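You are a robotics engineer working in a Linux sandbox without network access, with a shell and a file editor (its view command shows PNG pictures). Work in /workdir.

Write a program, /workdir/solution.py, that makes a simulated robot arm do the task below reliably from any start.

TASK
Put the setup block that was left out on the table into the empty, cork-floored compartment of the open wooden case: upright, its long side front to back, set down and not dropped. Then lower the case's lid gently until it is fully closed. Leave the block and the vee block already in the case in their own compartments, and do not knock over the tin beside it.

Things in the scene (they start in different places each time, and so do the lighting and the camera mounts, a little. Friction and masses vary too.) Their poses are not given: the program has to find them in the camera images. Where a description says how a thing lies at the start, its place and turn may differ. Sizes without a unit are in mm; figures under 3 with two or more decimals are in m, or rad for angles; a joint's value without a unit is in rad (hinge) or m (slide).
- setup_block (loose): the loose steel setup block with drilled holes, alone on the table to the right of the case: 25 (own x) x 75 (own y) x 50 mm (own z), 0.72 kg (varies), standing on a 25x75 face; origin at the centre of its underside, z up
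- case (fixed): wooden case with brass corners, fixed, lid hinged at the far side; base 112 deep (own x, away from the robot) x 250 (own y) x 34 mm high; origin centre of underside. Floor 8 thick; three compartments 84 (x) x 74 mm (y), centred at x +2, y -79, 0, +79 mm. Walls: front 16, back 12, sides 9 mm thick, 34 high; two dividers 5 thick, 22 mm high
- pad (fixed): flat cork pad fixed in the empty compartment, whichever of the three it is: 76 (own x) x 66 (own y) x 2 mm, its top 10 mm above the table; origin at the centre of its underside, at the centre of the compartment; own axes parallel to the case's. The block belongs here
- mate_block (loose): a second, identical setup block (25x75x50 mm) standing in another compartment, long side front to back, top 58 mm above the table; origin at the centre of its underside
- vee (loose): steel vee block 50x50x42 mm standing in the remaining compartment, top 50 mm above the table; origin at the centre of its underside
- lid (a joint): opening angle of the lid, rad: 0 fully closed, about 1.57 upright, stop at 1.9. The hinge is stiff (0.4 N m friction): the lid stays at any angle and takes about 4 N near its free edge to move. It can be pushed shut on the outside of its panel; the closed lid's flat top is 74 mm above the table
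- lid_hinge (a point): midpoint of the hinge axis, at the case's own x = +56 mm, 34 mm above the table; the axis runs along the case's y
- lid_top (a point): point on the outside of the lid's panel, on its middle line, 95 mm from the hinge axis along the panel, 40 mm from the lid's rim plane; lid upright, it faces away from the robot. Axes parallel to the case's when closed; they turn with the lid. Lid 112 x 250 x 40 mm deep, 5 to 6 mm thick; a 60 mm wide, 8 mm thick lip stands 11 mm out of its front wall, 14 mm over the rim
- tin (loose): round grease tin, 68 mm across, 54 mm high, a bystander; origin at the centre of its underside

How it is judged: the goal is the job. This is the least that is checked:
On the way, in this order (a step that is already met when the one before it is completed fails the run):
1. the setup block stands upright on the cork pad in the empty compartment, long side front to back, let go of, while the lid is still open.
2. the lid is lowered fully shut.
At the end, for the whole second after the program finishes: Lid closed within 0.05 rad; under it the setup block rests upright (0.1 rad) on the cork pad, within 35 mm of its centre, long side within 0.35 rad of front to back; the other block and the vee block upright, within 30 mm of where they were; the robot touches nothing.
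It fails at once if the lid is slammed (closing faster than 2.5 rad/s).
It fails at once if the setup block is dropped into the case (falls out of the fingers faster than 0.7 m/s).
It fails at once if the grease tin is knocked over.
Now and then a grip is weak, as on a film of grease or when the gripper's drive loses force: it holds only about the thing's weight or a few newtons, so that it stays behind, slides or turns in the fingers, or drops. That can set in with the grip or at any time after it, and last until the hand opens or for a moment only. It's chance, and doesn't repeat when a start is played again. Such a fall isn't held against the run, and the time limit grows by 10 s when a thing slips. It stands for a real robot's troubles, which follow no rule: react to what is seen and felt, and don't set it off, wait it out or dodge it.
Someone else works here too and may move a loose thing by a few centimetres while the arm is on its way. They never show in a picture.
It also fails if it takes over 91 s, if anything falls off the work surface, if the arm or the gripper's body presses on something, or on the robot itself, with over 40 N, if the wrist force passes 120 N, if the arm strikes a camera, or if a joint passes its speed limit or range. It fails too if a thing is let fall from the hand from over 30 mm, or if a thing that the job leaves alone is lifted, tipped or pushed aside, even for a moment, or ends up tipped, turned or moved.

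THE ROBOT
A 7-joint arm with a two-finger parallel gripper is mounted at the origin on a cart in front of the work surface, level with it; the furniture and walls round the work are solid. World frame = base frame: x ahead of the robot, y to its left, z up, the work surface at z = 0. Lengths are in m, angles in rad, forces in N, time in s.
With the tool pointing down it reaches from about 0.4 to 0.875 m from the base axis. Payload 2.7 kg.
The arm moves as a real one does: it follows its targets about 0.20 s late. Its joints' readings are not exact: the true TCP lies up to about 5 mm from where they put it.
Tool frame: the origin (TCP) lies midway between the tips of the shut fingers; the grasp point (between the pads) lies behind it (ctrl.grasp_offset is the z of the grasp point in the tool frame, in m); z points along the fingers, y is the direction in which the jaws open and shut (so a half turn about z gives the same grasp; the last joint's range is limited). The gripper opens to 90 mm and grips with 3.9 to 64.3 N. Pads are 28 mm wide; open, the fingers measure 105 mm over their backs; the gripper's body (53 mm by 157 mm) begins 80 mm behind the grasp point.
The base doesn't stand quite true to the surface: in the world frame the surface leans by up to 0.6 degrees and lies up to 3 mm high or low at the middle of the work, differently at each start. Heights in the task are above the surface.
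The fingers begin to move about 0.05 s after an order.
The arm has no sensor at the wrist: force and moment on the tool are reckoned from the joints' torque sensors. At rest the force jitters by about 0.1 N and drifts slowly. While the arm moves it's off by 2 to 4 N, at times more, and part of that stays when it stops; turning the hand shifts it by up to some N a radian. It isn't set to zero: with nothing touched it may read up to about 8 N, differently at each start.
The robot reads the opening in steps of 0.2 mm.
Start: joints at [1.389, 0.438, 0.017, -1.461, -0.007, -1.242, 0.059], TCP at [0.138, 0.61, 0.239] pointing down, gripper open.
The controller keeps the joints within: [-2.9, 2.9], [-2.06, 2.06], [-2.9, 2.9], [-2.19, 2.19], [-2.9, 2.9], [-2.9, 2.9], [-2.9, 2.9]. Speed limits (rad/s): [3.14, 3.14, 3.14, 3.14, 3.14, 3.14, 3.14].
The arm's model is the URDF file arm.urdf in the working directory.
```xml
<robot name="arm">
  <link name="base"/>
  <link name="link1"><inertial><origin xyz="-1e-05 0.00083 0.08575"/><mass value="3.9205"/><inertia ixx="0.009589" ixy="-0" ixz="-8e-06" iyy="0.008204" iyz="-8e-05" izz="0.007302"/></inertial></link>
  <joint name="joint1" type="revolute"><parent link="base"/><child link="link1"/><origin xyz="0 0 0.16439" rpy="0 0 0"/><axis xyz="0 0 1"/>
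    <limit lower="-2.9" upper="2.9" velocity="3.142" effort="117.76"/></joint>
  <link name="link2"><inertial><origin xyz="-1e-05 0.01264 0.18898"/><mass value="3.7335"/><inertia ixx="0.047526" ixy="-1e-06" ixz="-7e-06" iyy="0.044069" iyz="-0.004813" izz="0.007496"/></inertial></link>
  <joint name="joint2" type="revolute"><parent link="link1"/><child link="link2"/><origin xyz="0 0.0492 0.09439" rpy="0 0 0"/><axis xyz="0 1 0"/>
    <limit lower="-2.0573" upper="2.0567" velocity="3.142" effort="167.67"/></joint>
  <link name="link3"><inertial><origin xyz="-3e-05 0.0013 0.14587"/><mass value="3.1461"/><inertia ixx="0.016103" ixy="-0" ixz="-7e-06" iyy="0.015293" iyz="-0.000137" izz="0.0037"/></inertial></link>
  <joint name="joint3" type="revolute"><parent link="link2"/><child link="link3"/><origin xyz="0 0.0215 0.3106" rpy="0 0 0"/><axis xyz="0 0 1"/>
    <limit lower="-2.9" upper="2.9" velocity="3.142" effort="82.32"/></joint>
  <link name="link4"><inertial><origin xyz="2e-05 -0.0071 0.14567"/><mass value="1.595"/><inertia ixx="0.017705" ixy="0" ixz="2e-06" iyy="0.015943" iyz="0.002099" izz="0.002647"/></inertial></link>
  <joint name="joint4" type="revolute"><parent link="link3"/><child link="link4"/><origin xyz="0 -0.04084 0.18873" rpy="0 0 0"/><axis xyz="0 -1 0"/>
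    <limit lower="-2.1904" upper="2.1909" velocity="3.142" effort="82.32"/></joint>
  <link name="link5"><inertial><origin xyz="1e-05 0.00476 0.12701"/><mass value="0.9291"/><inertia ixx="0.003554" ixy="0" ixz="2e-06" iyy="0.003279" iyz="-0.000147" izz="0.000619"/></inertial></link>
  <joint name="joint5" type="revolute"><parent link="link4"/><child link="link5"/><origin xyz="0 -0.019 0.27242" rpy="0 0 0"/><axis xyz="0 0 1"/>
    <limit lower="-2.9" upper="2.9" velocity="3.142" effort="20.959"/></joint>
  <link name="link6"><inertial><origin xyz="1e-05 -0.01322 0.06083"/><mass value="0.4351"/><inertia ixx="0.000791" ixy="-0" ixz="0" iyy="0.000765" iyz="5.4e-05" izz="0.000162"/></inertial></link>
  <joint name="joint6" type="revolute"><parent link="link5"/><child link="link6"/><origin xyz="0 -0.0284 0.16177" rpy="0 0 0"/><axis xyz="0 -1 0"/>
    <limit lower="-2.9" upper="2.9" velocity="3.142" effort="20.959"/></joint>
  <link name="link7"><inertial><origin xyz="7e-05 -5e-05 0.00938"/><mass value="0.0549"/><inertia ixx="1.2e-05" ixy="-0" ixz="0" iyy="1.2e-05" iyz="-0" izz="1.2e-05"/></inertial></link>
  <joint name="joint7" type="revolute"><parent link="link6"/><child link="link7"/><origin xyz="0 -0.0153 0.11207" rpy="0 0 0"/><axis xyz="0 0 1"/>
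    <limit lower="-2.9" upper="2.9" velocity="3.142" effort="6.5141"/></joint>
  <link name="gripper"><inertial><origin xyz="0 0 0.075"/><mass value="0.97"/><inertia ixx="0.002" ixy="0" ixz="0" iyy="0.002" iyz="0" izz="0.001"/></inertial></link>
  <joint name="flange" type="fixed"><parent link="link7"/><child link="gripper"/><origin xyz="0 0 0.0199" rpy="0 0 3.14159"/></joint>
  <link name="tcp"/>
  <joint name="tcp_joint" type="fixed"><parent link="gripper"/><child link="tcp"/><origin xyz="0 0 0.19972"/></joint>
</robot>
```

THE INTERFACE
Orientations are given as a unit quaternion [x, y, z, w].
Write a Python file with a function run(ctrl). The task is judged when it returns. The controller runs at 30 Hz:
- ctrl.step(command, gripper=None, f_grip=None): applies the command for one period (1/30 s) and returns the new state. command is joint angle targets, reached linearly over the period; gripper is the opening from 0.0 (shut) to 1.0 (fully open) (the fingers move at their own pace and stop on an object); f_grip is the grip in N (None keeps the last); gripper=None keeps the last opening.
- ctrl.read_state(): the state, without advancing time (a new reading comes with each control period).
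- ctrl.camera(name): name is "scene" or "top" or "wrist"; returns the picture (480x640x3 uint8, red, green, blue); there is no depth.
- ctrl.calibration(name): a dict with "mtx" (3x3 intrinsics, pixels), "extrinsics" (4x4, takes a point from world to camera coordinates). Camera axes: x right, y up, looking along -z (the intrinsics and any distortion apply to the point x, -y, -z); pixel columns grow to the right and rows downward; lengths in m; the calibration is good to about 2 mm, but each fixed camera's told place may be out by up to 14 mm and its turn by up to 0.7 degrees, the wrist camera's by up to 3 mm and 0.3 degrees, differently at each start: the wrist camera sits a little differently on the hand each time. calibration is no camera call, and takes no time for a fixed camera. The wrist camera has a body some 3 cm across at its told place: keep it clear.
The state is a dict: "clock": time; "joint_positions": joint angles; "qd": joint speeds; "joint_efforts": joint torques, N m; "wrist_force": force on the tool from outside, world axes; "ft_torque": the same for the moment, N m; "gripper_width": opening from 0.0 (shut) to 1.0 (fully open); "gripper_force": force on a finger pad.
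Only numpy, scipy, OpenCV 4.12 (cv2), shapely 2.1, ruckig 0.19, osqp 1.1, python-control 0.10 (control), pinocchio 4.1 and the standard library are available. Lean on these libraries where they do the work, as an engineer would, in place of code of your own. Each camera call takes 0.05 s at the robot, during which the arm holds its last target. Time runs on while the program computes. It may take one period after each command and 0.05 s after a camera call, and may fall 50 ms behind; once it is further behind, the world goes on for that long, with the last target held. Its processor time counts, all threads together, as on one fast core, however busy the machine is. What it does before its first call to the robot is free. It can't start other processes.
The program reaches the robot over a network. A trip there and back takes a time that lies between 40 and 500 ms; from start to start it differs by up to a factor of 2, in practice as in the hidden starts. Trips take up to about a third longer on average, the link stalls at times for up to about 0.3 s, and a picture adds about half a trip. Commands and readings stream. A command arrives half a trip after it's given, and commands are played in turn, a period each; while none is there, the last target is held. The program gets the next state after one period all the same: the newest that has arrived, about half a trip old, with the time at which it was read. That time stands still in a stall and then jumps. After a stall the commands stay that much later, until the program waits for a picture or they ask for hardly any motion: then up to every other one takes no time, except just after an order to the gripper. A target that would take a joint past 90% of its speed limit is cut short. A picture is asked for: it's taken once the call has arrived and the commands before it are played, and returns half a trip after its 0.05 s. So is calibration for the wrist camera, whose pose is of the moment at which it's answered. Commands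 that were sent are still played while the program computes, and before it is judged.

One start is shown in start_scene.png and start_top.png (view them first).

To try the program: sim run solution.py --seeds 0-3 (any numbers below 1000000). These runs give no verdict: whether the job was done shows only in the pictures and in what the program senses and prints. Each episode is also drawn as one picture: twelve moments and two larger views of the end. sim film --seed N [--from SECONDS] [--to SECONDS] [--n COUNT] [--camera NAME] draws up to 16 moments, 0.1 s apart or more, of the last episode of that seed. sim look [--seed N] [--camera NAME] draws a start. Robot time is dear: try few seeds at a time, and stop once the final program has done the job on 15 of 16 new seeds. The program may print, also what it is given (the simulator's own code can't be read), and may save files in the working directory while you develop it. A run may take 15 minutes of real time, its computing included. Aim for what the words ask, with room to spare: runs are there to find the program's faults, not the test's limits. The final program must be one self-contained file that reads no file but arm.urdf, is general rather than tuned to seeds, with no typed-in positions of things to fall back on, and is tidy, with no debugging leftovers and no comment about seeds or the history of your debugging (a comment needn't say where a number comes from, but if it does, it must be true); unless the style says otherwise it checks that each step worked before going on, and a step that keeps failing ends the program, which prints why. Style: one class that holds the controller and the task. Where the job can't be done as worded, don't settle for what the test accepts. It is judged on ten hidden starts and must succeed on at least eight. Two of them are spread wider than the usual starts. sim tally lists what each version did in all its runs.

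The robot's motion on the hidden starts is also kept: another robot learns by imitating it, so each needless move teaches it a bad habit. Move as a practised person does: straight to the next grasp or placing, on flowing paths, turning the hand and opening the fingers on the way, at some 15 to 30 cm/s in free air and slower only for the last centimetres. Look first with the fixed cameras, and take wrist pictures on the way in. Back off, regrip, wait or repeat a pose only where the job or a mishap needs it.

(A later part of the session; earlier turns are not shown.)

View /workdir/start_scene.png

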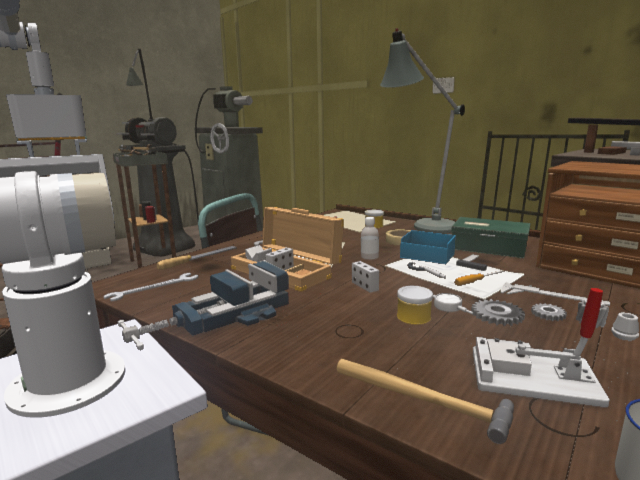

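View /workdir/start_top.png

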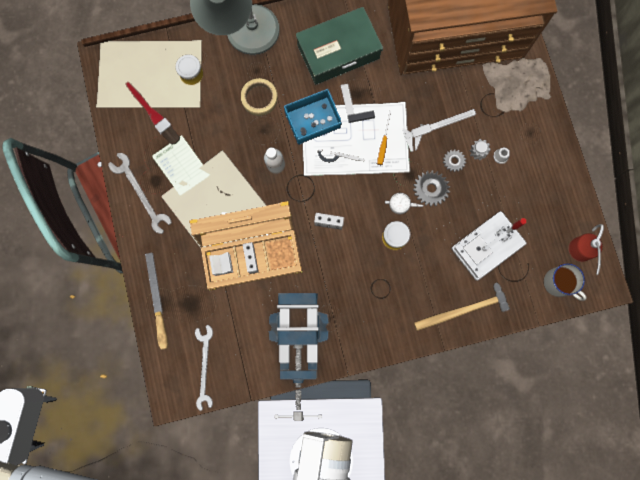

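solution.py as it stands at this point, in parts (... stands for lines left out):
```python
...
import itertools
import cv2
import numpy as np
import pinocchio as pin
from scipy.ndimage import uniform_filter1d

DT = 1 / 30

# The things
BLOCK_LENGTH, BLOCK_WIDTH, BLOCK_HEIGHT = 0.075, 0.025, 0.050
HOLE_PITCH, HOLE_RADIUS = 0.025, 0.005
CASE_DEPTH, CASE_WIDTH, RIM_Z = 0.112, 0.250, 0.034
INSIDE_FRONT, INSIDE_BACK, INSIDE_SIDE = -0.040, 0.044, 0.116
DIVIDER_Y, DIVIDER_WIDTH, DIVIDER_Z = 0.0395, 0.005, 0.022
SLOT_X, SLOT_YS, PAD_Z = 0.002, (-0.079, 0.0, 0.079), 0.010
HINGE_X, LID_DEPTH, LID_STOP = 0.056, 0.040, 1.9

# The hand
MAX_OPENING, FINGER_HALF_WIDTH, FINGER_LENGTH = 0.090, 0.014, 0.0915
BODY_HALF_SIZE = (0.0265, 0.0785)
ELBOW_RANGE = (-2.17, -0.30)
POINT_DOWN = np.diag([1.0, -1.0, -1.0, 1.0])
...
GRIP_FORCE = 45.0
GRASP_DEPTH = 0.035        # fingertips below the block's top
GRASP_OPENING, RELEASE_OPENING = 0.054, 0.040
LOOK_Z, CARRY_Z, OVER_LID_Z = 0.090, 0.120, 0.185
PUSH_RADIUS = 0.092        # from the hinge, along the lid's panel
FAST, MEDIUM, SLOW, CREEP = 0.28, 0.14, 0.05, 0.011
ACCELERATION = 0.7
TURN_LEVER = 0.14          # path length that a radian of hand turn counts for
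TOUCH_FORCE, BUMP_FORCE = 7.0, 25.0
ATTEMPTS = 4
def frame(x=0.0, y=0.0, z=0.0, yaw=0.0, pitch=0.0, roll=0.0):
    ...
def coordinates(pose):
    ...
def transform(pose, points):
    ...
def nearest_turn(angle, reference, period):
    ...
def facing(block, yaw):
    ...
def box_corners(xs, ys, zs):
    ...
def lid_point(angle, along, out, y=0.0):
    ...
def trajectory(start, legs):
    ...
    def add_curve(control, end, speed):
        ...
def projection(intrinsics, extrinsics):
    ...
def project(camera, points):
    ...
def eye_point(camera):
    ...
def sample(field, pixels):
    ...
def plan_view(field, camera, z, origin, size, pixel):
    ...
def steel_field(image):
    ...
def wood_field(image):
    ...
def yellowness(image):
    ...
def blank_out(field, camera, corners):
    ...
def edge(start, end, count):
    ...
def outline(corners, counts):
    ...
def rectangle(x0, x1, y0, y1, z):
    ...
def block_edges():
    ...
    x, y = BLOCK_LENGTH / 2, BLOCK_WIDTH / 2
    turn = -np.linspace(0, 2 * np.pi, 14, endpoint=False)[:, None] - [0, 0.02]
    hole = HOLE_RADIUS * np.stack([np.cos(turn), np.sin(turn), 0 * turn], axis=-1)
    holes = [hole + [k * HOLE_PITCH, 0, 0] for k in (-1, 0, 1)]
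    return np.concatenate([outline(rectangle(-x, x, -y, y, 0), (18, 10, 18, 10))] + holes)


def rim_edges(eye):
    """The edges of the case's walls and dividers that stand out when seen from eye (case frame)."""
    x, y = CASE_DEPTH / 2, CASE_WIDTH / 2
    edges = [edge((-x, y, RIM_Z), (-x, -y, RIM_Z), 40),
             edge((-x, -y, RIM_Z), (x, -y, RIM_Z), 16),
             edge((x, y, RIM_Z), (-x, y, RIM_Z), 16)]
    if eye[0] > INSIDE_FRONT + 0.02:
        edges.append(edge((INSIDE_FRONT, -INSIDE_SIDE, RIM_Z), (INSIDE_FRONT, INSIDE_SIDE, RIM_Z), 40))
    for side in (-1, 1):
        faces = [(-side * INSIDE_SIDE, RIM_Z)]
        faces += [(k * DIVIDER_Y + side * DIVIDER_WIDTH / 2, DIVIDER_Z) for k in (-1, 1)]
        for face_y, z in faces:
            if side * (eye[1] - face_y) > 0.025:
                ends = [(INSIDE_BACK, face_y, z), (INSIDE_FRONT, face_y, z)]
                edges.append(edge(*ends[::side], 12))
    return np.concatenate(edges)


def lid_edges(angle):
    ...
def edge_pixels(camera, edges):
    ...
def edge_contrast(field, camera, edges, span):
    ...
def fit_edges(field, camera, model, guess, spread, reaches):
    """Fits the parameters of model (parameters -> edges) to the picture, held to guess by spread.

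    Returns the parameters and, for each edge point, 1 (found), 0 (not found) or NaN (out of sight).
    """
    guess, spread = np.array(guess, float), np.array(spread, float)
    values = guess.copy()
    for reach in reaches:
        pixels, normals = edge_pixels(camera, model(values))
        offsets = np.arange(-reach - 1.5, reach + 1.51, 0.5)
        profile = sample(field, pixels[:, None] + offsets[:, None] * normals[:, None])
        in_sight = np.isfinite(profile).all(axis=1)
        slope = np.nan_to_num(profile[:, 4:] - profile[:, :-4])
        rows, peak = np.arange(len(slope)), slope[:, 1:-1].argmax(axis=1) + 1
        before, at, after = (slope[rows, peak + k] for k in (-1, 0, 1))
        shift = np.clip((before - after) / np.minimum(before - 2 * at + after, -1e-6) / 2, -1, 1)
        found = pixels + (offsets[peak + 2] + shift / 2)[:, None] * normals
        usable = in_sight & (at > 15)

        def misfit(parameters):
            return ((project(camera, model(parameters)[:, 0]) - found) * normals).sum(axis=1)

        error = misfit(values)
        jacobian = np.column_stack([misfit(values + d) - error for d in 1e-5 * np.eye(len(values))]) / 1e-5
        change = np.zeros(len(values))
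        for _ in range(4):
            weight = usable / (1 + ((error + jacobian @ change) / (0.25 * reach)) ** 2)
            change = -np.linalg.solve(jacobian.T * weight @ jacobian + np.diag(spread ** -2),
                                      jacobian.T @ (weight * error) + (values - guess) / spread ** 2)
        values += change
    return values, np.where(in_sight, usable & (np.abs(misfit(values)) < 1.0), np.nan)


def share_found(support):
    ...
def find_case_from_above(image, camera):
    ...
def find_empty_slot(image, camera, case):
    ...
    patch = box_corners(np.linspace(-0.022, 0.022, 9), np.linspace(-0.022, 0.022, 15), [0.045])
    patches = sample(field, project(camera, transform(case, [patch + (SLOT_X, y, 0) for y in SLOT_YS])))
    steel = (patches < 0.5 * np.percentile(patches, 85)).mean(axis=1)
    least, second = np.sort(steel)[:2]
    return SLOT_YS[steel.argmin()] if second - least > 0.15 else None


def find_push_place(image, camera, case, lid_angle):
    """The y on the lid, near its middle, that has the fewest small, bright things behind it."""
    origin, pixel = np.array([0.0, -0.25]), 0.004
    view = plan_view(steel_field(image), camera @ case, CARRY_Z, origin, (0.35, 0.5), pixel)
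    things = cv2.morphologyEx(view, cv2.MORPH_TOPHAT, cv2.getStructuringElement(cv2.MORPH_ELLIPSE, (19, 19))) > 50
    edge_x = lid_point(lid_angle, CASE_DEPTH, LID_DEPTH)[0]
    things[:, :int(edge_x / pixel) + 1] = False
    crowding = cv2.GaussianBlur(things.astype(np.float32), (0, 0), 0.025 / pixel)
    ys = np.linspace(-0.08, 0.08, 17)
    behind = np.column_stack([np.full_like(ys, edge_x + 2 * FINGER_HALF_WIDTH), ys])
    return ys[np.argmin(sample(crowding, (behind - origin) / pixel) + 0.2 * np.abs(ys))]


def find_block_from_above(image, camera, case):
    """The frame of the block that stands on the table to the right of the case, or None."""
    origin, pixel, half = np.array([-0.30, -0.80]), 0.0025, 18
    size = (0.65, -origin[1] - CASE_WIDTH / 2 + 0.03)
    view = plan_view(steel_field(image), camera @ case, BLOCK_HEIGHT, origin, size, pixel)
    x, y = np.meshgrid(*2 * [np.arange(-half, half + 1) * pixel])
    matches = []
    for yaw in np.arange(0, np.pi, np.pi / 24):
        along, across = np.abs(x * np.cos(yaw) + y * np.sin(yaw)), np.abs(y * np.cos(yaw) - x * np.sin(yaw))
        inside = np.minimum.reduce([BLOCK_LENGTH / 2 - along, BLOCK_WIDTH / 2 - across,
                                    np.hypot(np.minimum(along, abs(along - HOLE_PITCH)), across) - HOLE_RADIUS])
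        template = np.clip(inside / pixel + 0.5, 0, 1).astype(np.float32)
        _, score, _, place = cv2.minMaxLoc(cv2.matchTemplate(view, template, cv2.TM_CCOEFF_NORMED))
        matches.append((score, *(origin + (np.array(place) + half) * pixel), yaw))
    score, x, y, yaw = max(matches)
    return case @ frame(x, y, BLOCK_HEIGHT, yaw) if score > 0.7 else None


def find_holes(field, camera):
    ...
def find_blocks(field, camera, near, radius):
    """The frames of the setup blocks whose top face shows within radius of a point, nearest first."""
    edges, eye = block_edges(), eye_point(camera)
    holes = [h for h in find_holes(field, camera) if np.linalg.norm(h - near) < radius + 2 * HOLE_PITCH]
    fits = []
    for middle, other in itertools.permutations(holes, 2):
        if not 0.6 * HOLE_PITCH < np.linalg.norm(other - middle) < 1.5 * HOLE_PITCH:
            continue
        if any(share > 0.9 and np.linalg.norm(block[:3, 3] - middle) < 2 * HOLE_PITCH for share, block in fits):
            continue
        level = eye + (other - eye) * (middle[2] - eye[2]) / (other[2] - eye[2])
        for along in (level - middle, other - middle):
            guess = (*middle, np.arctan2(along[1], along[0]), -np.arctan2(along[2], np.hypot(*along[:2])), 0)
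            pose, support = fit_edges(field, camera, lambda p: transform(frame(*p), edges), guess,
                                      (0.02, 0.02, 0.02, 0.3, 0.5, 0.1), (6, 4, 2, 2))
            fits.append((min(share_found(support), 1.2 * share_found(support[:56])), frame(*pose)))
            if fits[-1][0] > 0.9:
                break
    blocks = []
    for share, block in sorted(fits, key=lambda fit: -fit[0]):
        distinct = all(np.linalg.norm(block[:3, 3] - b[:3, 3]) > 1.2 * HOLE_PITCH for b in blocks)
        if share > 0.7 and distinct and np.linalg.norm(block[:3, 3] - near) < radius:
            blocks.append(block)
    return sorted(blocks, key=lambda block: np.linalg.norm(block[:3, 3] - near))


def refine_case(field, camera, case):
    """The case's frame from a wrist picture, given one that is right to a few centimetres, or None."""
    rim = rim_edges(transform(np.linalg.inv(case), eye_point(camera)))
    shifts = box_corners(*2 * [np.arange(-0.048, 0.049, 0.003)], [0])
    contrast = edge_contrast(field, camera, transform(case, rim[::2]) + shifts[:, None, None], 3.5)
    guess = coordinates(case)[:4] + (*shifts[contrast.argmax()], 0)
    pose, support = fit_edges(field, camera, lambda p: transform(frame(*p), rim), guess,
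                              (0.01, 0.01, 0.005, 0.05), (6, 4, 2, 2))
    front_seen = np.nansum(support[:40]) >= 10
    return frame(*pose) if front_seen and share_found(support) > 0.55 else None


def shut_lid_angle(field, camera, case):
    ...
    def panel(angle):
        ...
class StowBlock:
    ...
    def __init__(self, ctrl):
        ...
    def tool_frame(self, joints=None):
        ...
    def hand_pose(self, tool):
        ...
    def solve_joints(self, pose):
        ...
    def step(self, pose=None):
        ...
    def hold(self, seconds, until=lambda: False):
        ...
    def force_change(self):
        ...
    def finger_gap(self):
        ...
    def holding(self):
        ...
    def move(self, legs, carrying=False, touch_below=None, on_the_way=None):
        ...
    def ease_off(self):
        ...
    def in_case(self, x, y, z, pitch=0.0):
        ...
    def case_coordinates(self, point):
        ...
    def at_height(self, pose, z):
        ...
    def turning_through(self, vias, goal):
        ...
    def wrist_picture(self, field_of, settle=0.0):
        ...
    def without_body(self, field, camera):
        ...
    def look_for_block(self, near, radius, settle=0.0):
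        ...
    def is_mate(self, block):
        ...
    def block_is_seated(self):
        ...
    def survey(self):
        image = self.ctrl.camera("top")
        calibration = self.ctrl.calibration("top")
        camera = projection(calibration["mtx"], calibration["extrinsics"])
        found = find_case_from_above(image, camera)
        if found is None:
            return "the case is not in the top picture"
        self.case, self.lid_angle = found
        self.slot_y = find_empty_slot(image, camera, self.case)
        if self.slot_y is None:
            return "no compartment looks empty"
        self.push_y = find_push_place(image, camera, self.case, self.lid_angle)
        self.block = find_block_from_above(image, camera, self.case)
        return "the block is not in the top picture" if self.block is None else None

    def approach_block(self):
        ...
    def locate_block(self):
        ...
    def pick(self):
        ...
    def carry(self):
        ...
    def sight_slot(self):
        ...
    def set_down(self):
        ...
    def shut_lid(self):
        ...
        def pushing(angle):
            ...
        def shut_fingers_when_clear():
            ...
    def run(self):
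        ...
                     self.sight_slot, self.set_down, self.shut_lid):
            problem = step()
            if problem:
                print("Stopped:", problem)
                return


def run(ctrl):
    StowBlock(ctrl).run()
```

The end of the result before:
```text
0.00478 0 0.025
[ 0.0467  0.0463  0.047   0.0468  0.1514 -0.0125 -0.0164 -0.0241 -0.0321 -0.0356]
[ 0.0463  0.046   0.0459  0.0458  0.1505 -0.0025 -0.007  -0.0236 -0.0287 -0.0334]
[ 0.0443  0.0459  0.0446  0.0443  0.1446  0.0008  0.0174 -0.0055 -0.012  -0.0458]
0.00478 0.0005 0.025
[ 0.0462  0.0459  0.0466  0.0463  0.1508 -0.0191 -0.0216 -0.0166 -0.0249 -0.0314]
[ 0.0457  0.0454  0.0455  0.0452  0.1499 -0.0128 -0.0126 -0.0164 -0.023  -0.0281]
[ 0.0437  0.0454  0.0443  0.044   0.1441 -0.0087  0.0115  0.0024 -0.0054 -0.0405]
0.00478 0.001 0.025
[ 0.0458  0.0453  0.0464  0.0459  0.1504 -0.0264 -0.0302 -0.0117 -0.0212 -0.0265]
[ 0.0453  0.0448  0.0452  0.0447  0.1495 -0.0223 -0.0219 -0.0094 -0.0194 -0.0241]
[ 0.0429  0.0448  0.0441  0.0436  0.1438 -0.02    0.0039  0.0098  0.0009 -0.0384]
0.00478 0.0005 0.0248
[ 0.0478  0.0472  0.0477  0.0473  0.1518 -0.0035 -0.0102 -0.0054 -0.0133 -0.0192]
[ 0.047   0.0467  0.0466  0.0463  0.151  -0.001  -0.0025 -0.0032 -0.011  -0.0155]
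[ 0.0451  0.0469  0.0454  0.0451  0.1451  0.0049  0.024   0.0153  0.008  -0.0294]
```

```bash
cd /workdir; python - <<'E'
s=open('solution.py').read()
s=s.replace("0.025, 0.005\nCASE","0.025, 0.00475\nCASE")
s=s.replace('''    guess, spread = np.array(guess, float), np.array(spread, float)
    values = guess.copy()
    for reach in reaches:
        pixels, normals = edge_pixels(camera, model(values))''','''    guess, spread = np.r_[guess, 0.0], np.r_[spread, 0.15]  # the last: pixels by which light bleeds over edges
    values = guess.copy()
    for reach in reaches:
        pixels, normals = edge_pixels(camera, model(values[:-1]))''')
s=s.replace("model(parameters)[:, 0]) - found) * normals).sum(axis=1)","model(parameters[:-1])[:, 0]) - found) * normals).sum(axis=1) - parameters[-1]")
s=s.replace("    return values, np.where","    return values[:-1], np.where")
s=s.replace('''def rim_edges(eye)''','''def foot_edges(eye):
    """The lower edge of the block's end that faces eye (block frame), with either side the brighter."""
    x, y = np.sign(eye[0]) * BLOCK_LENGTH / 2, BLOCK_WIDTH / 2
    ends = [(x, -y, -BLOCK_HEIGHT), (x, y, -BLOCK_HEIGHT)]
    return np.concatenate([edge(*ends, 8), edge(*ends[::-1], 8)])


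def rim_edges(eye)''')
s=s.replace('''def refine_case(''','''def refine_tilt(field, camera, block):
    """Sharpens a block's frame by the foot of its near end, where that shows."""
    eye = transform(np.linalg.inv(block), eye_point(camera))
    if abs(eye[0]) < BLOCK_LENGTH / 2 + 0.015:
        return block
    edges = np.concatenate([block_edges(), foot_edges(eye)])
    pose, _ = fit_edges(field, camera, lambda p: transform(frame(*p), edges), coordinates(block),
                        (0.01, 0.01, 0.01, 0.1, 0.1, 0.03), (5, 3, 2))
    return frame(*pose)


def refine_case(''')
s=s.replace("blocks.append(block)","blocks.append(refine_tilt(field, camera, block))")
a=s.index("def find_push_place"); b=s.index("def find_block_from_above")
s=s[:a]+'''def find_push_place(image, camera, case, lid_angle, wanted_y):
    """The y on the lid, near wanted_y, that leaves the fingers clear of small, bright things behind it."""
    edge_x, pixel = lid_point(lid_angle, CASE_DEPTH, LID_DEPTH)[0], 0.0025
    origin = np.array([edge_x + 0.008, -0.25])
    view = plan_view(steel_field(image), camera @ case, CARRY_Z, origin, (0.25, 0.5), pixel)
    bright = (view > np.percentile(view, 20) + 50).astype(np.uint8)
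    _, labels, stats, _ = cv2.connectedComponentsWithStats(bright)
    areas = stats[:, cv2.CC_STAT_AREA] * pixel ** 2
    things = ((areas > 0.0003) & (areas < 0.005))[labels]
    room = cv2.distanceTransform((~things).astype(np.uint8), cv2.DIST_L2, 5) * pixel
    ys = np.linspace(-0.09, 0.09, 37)
    fingers = np.column_stack([np.full_like(ys, edge_x + 2 * FINGER_HALF_WIDTH), ys])
    return ys[np.argmax(np.minimum(sample(room, (fingers - origin) / pixel), 0.05) - 0.1 * np.abs(ys - wanted_y))]


'''+s[b:]
s=s.replace("self.case, self.lid_angle)\n        self.block","self.case, self.lid_angle, self.slot_y / 2)\n        self.block")
open('solution.py','w').write(s)
E
sed -i 's/case,a); b=/case,a,s\/2); b=/' t4.py; OMP_NUM_THREADS=1 python t4.py | tail -27
cat > mkdev.py <<'E'
import sys
s=open('solution.py').read()
s=s[:s.index("\ndef run(ctrl):")]
s+='''
import pickle, time
np.set_printoptions(precision=4, suppress=True, linewidth=160)
class Tap:
    def __init__(s, c): s.c=c; s.log=[]; s.pics=[]; s.hook=None
    def step(s, q, **k):
        if s.hook: k=s.hook(k)
        st=s.c.step(q, **k); s.log.append((np.array(q),k,st)); return st
    def camera(s, n):
        im=s.c.camera(n); s.pics.append((n,im,s.c.read_state())); return im
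    def __getattr__(s, n): return getattr(s.c, n)
def run(ctrl):
    tap=Tap(ctrl); r=StowBlock(tap); notes=[]
    def wrap(name):
        f=getattr(r,name)
        def g(*a,**k):
            r.now=name; out=f(*a,**k)
            rel=None if r.block is None else coordinates(np.linalg.inv(r.case)@r.block)
            print(f"{r.state['clock']:.1f} {name}: {out} | blk {rel}")
            notes.append((name,len(tap.pics),r.case,r.block)); return out
        setattr(r,name,g)
    for n in STEPS: 
        if hasattr(r,n): wrap(n)
    EXTRA
    try: r.run()
    finally:
        tag=int(coordinates(notes[0][2])[0]*1e5); print('tag',tag,'case',coordinates(r.case)[:4],'lid',r.lid_angle,'slot',r.slot_y,'push',r.push_y)
        pickle.dump(dict(log=tap.log,pics=tap.pics,notes=notes,K=r.wrist_intrinsics,E=r.tool_to_camera,top=ctrl.calibration('top'),scene=ctrl.calibration('scene')),open(f'data/r_{tag}.pk','wb'))
STEPS='survey approach_block locate_block pick carry sight_slot set_down shut_lid push_lid recover put_back stand_up'.split()
'''
extra=open(sys.argv[1]).read().replace('\n','\n    ') if len(sys.argv)>1 else 'pass'
open('dev.py','w').write(s.replace('EXTRA',extra))
E
python mkdev.py; sim run dev.py --seeds 0-2
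```

View /workdir/t.png

```text
5599 [ 0.5636  0.1919  0.     -0.2547  0.      0.    ] 1.6700000000000004
 case 2 [ 0.555   0.1908  0.     -0.2354  0.      0.    ] 0.044770021000000604
 case 7 [ 0.5548  0.1922 -0.0002 -0.233   0.      0.    ] 0.05064428500000062
 blk 2 [array([ 0.5568,  0.19  ,  0.0577,  2.9038, -0.0028, -0.0418])] 0.033683037000000304
 blk 3 [array([ 0.5826, -0.2347,  0.0473,  1.9289, -0.0069, -0.0177])] 0.049614582999999435
 blk 4 [array([ 0.5825, -0.2341,  0.0472,  1.9292, -0.0075, -0.0099])] 0.029967513999999973
 blk 5 [array([ 0.5824, -0.2343,  0.0478,  1.9292, -0.0096, -0.0179])] 0.03051640799999955
 blk 6 [array([ 0.5827, -0.2343,  0.0479,  1.9246, -0.0088, -0.0157])] 0.03900430099999941
 blk 7 [array([ 0.523 ,  0.1934,  0.1527,  2.8941, -0.0113, -0.0294])] 0.054755346000000316
5427 [ 0.5485  0.175   0.      0.2168 -0.      0.    ] 1.6900000000000004
 case 2 [ 0.5592  0.156  -0.0046  0.2296 -0.      0.    ] 0.04656209400000044
 case 7 [ 0.5597  0.1573 -0.0048  0.233  -0.      0.    ] 0.044047929999999624
 blk 2 [array([ 0.5794,  0.079 ,  0.0526, -2.9108, -0.0084, -0.0266])] 0.04124958299999992
 blk 3 [array([ 0.4811, -0.3093,  0.0447,  1.6826, -0.064 ,  0.0205])] 0.0611414270000008
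 blk 4 [array([ 0.481 , -0.3088,  0.0464,  1.6804, -0.0038,  0.0128])] 0.06085062200000024
 blk 5 [array([ 0.4808, -0.3088,  0.0468,  1.6803, -0.006 , -0.003 ])] 0.050511105
 blk 6 [array([ 0.4841, -0.3088,  0.0469,  1.6552, -0.0057, -0.0064])] 0.049520413999999846
 blk 7 [array([ 0.5054,  0.1768,  0.1518, -2.9241, -0.0057, -0.0058]), array([ 0.5803,  0.0804,  0.053 , -2.905 , -0.0021,  0.0073])] 0.04405516099999929
5416 [ 0.5439  0.2396  0.     -0.2066  0.      0.    ] 1.7600000000000005
 case 2 [ 0.53    0.2313 -0.0039 -0.2021  0.      0.    ] 0.04018360799999954
 case 7 [ 0.5299  0.2328 -0.0042 -0.2002  0.      0.    ] 0.04145870900000048
 blk 2 [array([ 0.5156,  0.1531,  0.0537,  2.94  ,  0.0003, -0.0151])] 0.03558749200000033
 blk 3 [array([ 0.4753, -0.1223,  0.0439,  2.4599, -0.0083, -0.0175])] 0.03425869499999923
 blk 4 [array([ 0.4755, -0.122 ,  0.0439,  2.4609, -0.0089, -0.0077])] 0.036156561999999504
 blk 5 [array([ 0.4756, -0.1217,  0.0443,  2.4609, -0.0102, -0.0127])] 0.03418727499999985
 blk 6 [array([ 0.4758, -0.1216,  0.0443,  2.4524, -0.0106, -0.0175])] 0.032346657999999806
 blk 7 [array([ 0.5055,  0.2403,  0.1462,  2.931 , -0.0168, -0.0198]), array([ 0.5158,  0.1545,  0.0538,  2.9385, -0.005 , -0.0169])] 0.03998878500000025
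seed 0: ran (14.64 s, 0.07 s of it while the program computed)
  peaks (forces smoothed over 0.04 s; joint_speed as a share of its limit): {'wrist_N': 19.07, 'joint_speed': 0.18}
  printed:
    0.0 survey: None | blk [ 0.13   -0.4075  0.05    2.2253 -0.      0.    ]
    4.8 approach_block: None | blk [ 0.13   -0.4075  0.05   -0.9163  0.      0.    ]
    5.3 locate_block: None | blk [ 0.1272 -0.4087  0.0465 -0.9618  0.0066  0.0073]
    6.9 pick: None | blk [ 0.1272 -0.4087  0.0465 -0.9618  0.0066  0.0073]
    10.0 carry: None | blk [ 0.1272 -0.4087  0.0465 -0.9618  0.0066  0.0073]
    10.5 sight_slot: None | blk [-0.0015  0.0803  0.1564 -0.0241  0.0107  0.0267]
    13.2 set_down: the block does not stand on the pad | blk [-0.0015  0.0803  0.1564 -0.0241  0.0107  0.0267]
    Stopped: the block does not stand on the pad
    tag 56362 case [ 0.5562  0.1916 -0.0011 -0.2322] lid 1.6700000000000004 slot 0.079 push 0.04000000000000001
seed 1: ran (15.71 s, 0.08 s of it while the program computed)
  peaks (forces smoothed over 0.04 s; joint_speed as a share of its limit): {'wrist_N': 20.58, 'joint_speed': 0.4}
  printed:
    0.0 survey: None | blk [-0.1775 -0.4325  0.05    1.4399 -0.      0.    ]
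    4.6 approach_block: None | blk [-0.1775 -0.4325  0.05    1.4399 -0.      0.    ]
    5.1 locate_block: None | blk [-0.1762 -0.4631  0.0458  1.4653  0.0037  0.0169]
    6.7 pick: None | blk [-0.1762 -0.4631  0.0458  1.4653  0.0037  0.0169]
    9.7 carry: None | blk [-0.1762 -0.4631  0.0458  1.4653  0.0037  0.0169]
    10.2 sight_slot: None | blk [-0.0131  0.0186  0.1618 -0.0106 -0.001   0.0153]
    12.9 set_down: None | blk [ 0.0027  0.0004  0.061   0.0018  0.0151 -0.0056]
    lid touch -0.04864474694471295 None
    14.3 shut_lid: None | blk [ 0.0027  0.0004  0.061   0.0018  0.0151 -0.0056]
    tag 54845 case [ 0.5594  0.1588 -0.0055  0.2279] lid 1.6900000000000004 slot 0.0 push 0.0
seed 2: ran (10.85 s, 0.07 s of it while the program computed)
  peaks (forces smoothed over 0.04 s; joint_speed as a share of its limit): {'wrist_N': 8.45, 'joint_speed': 0.19}; upsets: ['setup_block was moved 19 mm at 3.7 s']
  printed:
    0.0 survey: None | blk [ 0.0025 -0.355   0.05    2.618  -0.      0.    ]
    4.1 approach_block: None | blk [ 0.0025 -0.355   0.05   -0.5236  0.      0.    ]
    4.5 locate_block: None | blk [ 0.0087 -0.3695  0.0433 -0.4766 -0.007  -0.0009]
    6.2 pick: None | blk [ 0.0087 -0.3695  0.0433 -0.4766 -0.007  -0.0009]
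    8.9 carry: None | blk [ 0.0087 -0.3695  0.0433 -0.4766 -0.007  -0.0009]
    9.5 sight_slot: the block is no longer in the fingers | blk [ 0.0087 -0.3695  0.0433 -0.4766 -0.007  -0.0009]
    Stopped: the block is no longer in the fingers
    tag 54393 case [ 0.5439  0.2396  0.     -0.2065] lid 1.7600000000000005 slot 0.079 push 0.04000000000000001
seed 0 drawn, picture: /workdir/pics/film_8_0.png
seed 1 drawn, picture: /workdir/pics/film_8_1.png
seed 2 drawn, picture: /workdir/pics/film_8_2.png
3 run
```

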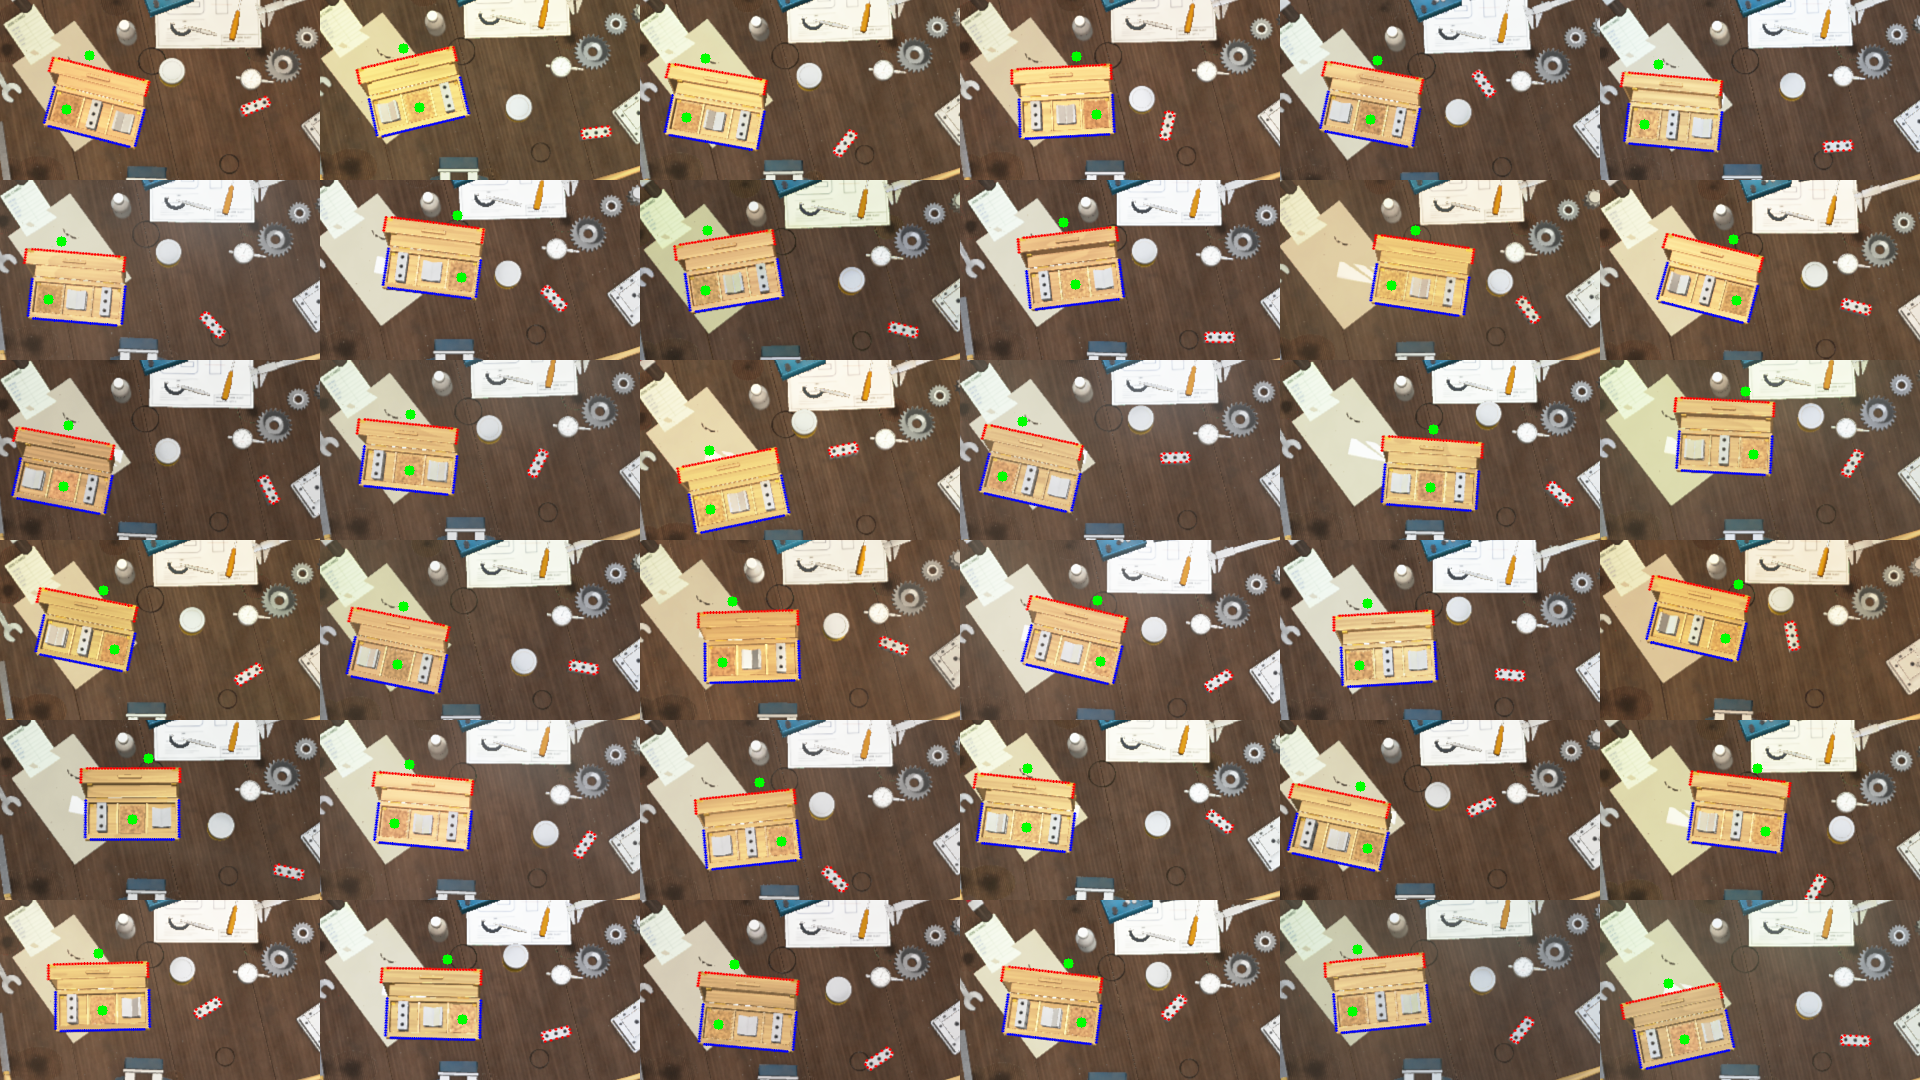

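```bash
cd /workdir; cat > show.py <<'E'
import sys,pickle,matplotlib.pyplot as plt
from solution import *
m=pin.buildModelFromUrdf('arm.urdf'); d=m.createData()
def fk(q): pin.framesForwardKinematics(m,d,np.asarray(q)); return d.oMf[m.getFrameId('tcp')].homogeneous.copy()
def load(t): return pickle.load(open(f'data/r_{t}.pk','rb'))
def cam(D,k): return projection(D['K'],D['E']@np.linalg.inv(fk(D['pics'][k][2]['joint_positions'])))
if __name__=='__main__':
    tags=sys.argv[1:]; fig,ax=plt.subplots(3,len(tags),figsize=(20,11),squeeze=False); ims=[]
    for k,t in enumerate(tags):
        D=load(t); log=D['log']; T=np.array([l[2]['clock'] for l in log]); ci=np.linalg.inv(D['notes'][-1][2])
        ax[0,k].plot(T,transform(ci,[fk(l[0])[:3,3] for l in log]),':'); ax[0,k].set_prop_cycle(None); ax[0,k].plot(T,transform(ci,[fk(l[2]['joint_positions'])[:3,3] for l in log])); ax[0,k].set_ylim(-.3,.3)
        ax[1,k].plot(T,[l[2]['wrist_force'] for l in log]); ax[2,k].plot(T,[[l[2]['gripper_force'],l[2]['gripper_width']*90] for l in log])
        a=np.array([fk(l[2]['joint_positions'])[:3,3] for l in log]); ax[2,k].plot(T[3:],np.linalg.norm(a[3:]-a[:-3],axis=1)/np.maximum(T[3:]-T[:-3],.03)*100)
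        for a in ax[:,k]: a.grid()
        p=[cv2.resize(p[1][...,::-1],(480,360)) for p in D['pics'][1:]]
        ims+=p+[p[0]*0]*(-len(p)%4)
    plt.tight_layout();plt.savefig('t.png',dpi=85)
    cv2.imwrite('s.png',np.vstack([np.hstack(ims[i:i+4]) for i in range(0,len(ims),4)]))
E
python show.py 56362 54845 54393
```

View /workdir/t.png

View /workdir/s.png

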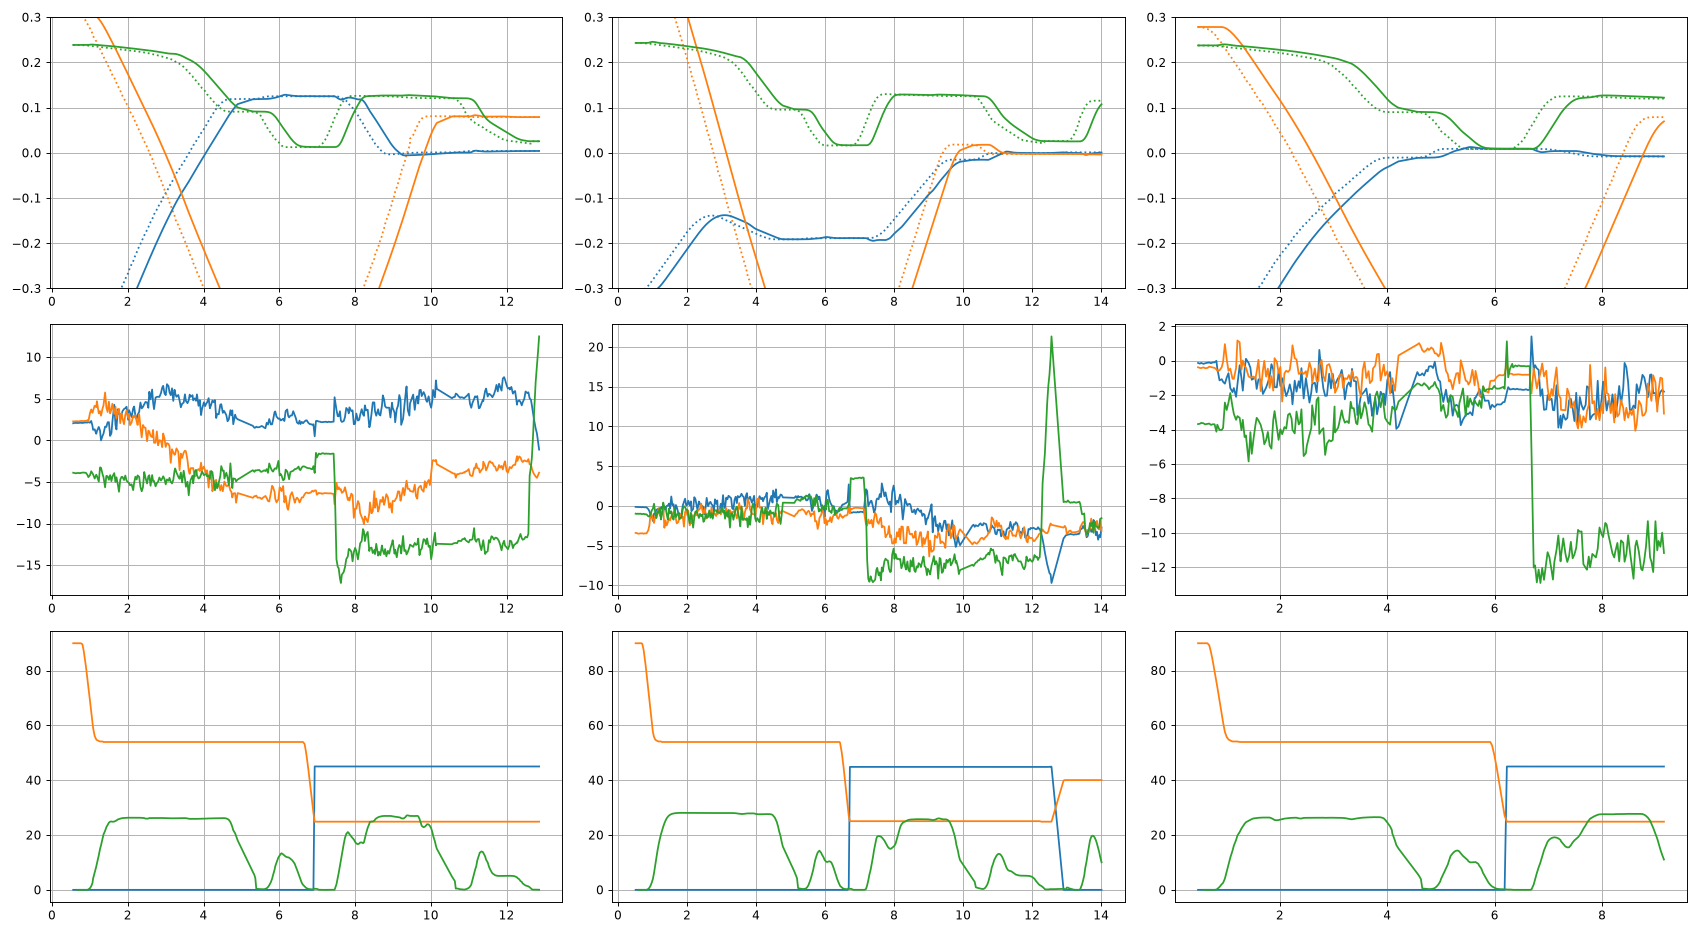

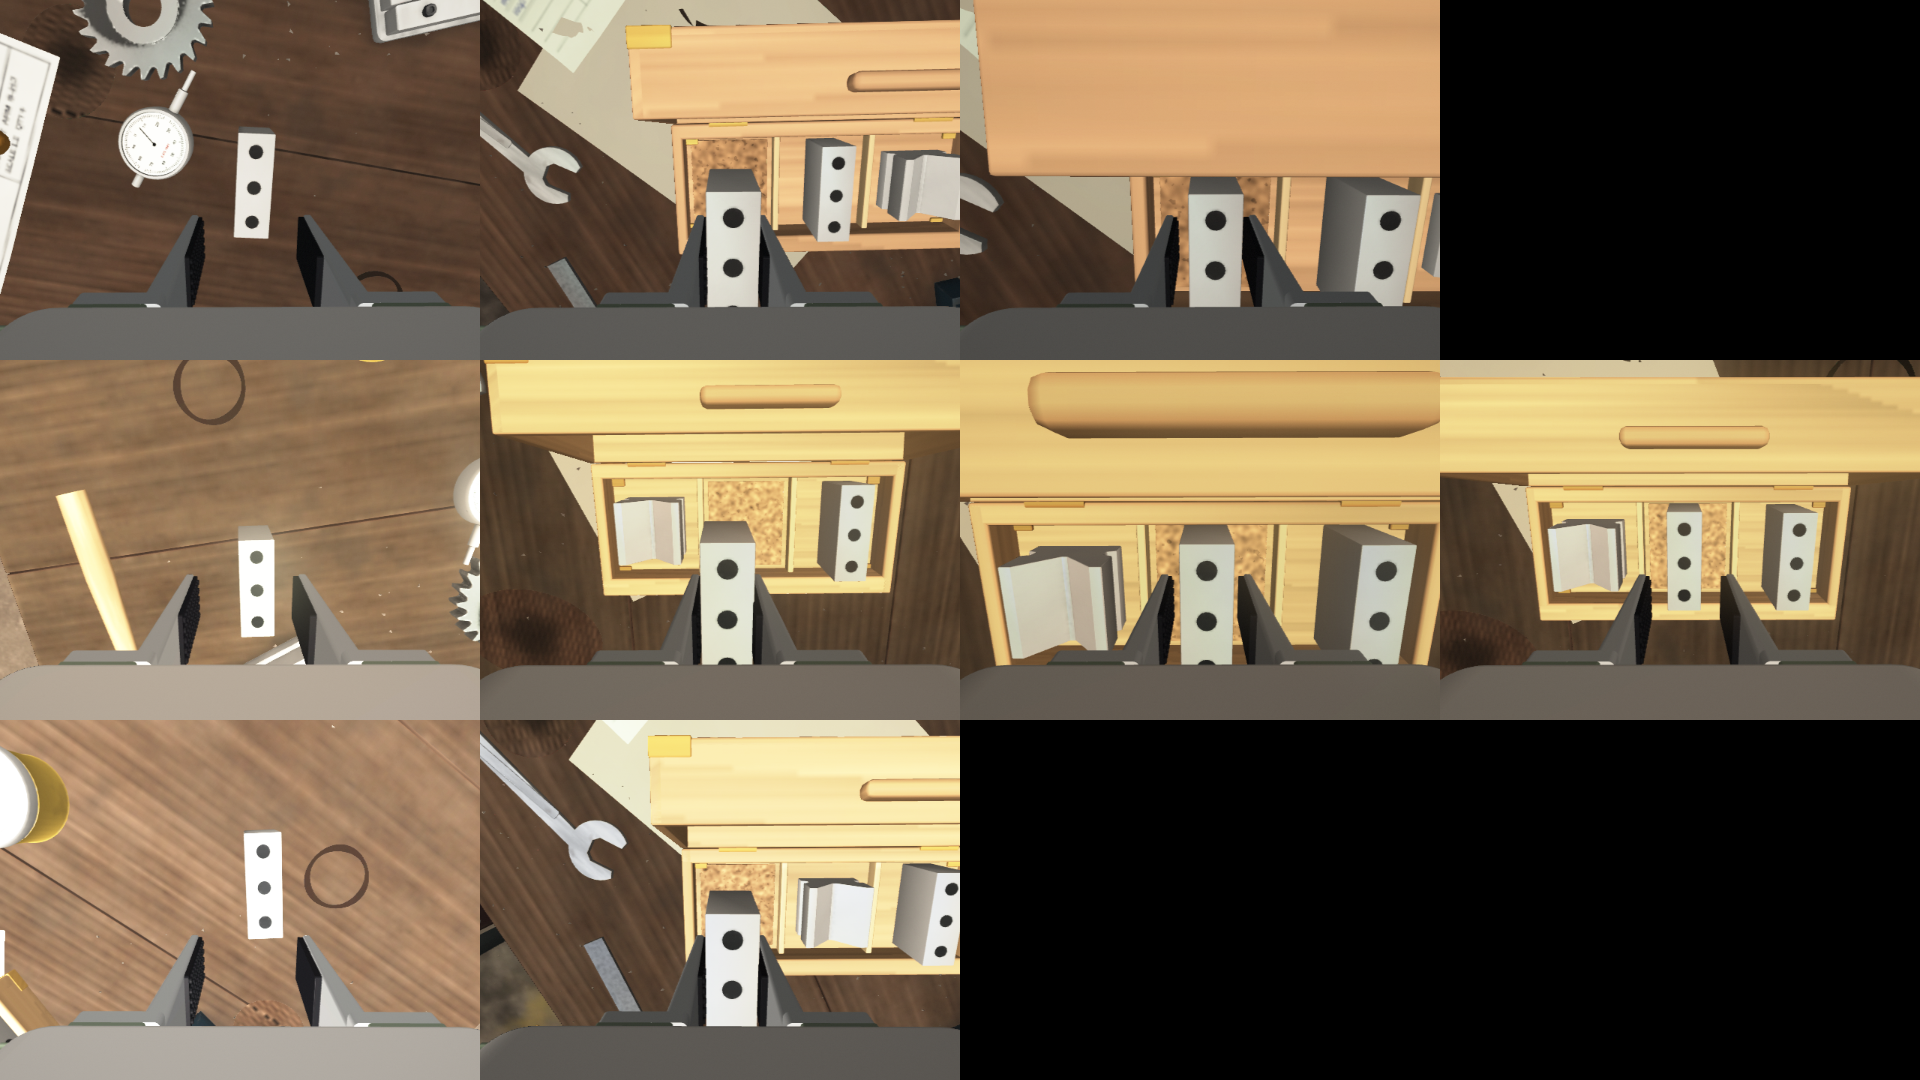

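```bash
cd /workdir; cat > t7.py <<'E'
from show import *
import solution as S
np.set_printoptions(precision=4,suppress=True,linewidth=160)
fe=S.fit_edges
def spy(*a):
    p,s=fe(*a); print('   ',np.array(a[3]),'->',p,round(share_found(s),2),round(share_found(s[:56]),2),np.isfinite(s).sum()); return p,s
S.fit_edges=spy
for t,k in((56362,2),(56362,3),(54393,2),(54845,2)):
    D=load(t); c=cam(D,k); st=D['pics'][k][2]; T=fk(st['joint_positions']); f=steel_field(D['pics'][k][1])
    blank_out(f,c,transform(T,box_corners((-.0265,.0275),(-.0785,.0785),(-.0915,-.1315))))
    print(t,k,np.isnan(f[:,320]).argmax(),np.array(find_holes(f,c)), st['clock']-max(l[2]['clock'] for l in D['log'] if l[2]['clock']<st['clock']), (T[:3,3]-fk(st['joint_positions']-st['qd']*.1)[:3,3])*1e3)
    print(len(find_blocks(f,c,transform(T,(0,0,-.017)),.05)))
E
python t7.py
```

```text
56362 2 365 [[0.5789 0.2689 0.1651]
 [0.5403 0.1999 0.0714]
 [0.5991 0.2634 0.1595]
 [0.5645 0.1951 0.0744]
 [0.587  0.1895 0.0733]] 0.375 [ 0.3989  0.3838 -0.1719]
    [ 0.5789  0.2689  0.1651 -0.256  -0.      0.    ] -> [ 0.5729  0.2702  0.155  -0.257   0.0309  0.022 ] 1.0 1.0 53
    [ 0.5729  0.2702  0.155  -0.257   0.0309  0.022 ] -> [ 0.5731  0.2701  0.1553 -0.2563  0.0107  0.0267] 0.86 1.0 69
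1
56362 3 365 [[0.5869 0.1887 0.0686]
 [0.6027 0.2618 0.0644]] 0.375 [ 0.0615 -0.1835 -0.0533]
0
54393 2 365 [[0.503  0.1715 0.0743]
 [0.5749 0.313  0.1584]
 [0.5259 0.1674 0.075 ]
 [0.5499 0.1655 0.0791]] 0.30829999999999913 [ 0.1986  0.5296 -0.1399]
0
54845 2 365 [[0.5448 0.1746 0.161 ]
 [0.5592 0.0845 0.0702]
 [0.5681 0.1797 0.1598]
 [0.5821 0.09   0.0706]
 [0.605  0.0966 0.0735]] 0.3249999999999993 [ 0.1382  1.217  -0.5494]
    [ 0.5448  0.1746  0.161   0.2174 -0.      0.    ] -> [0.5419 0.1739 0.1554 0.2163 0.0311 0.0116] 0.97 0.94 60
    [0.5419 0.1739 0.1554 0.2163 0.0311 0.0116] -> [ 0.5424  0.174   0.1563  0.2173 -0.001   0.0153] 0.84 0.88 76
1
```

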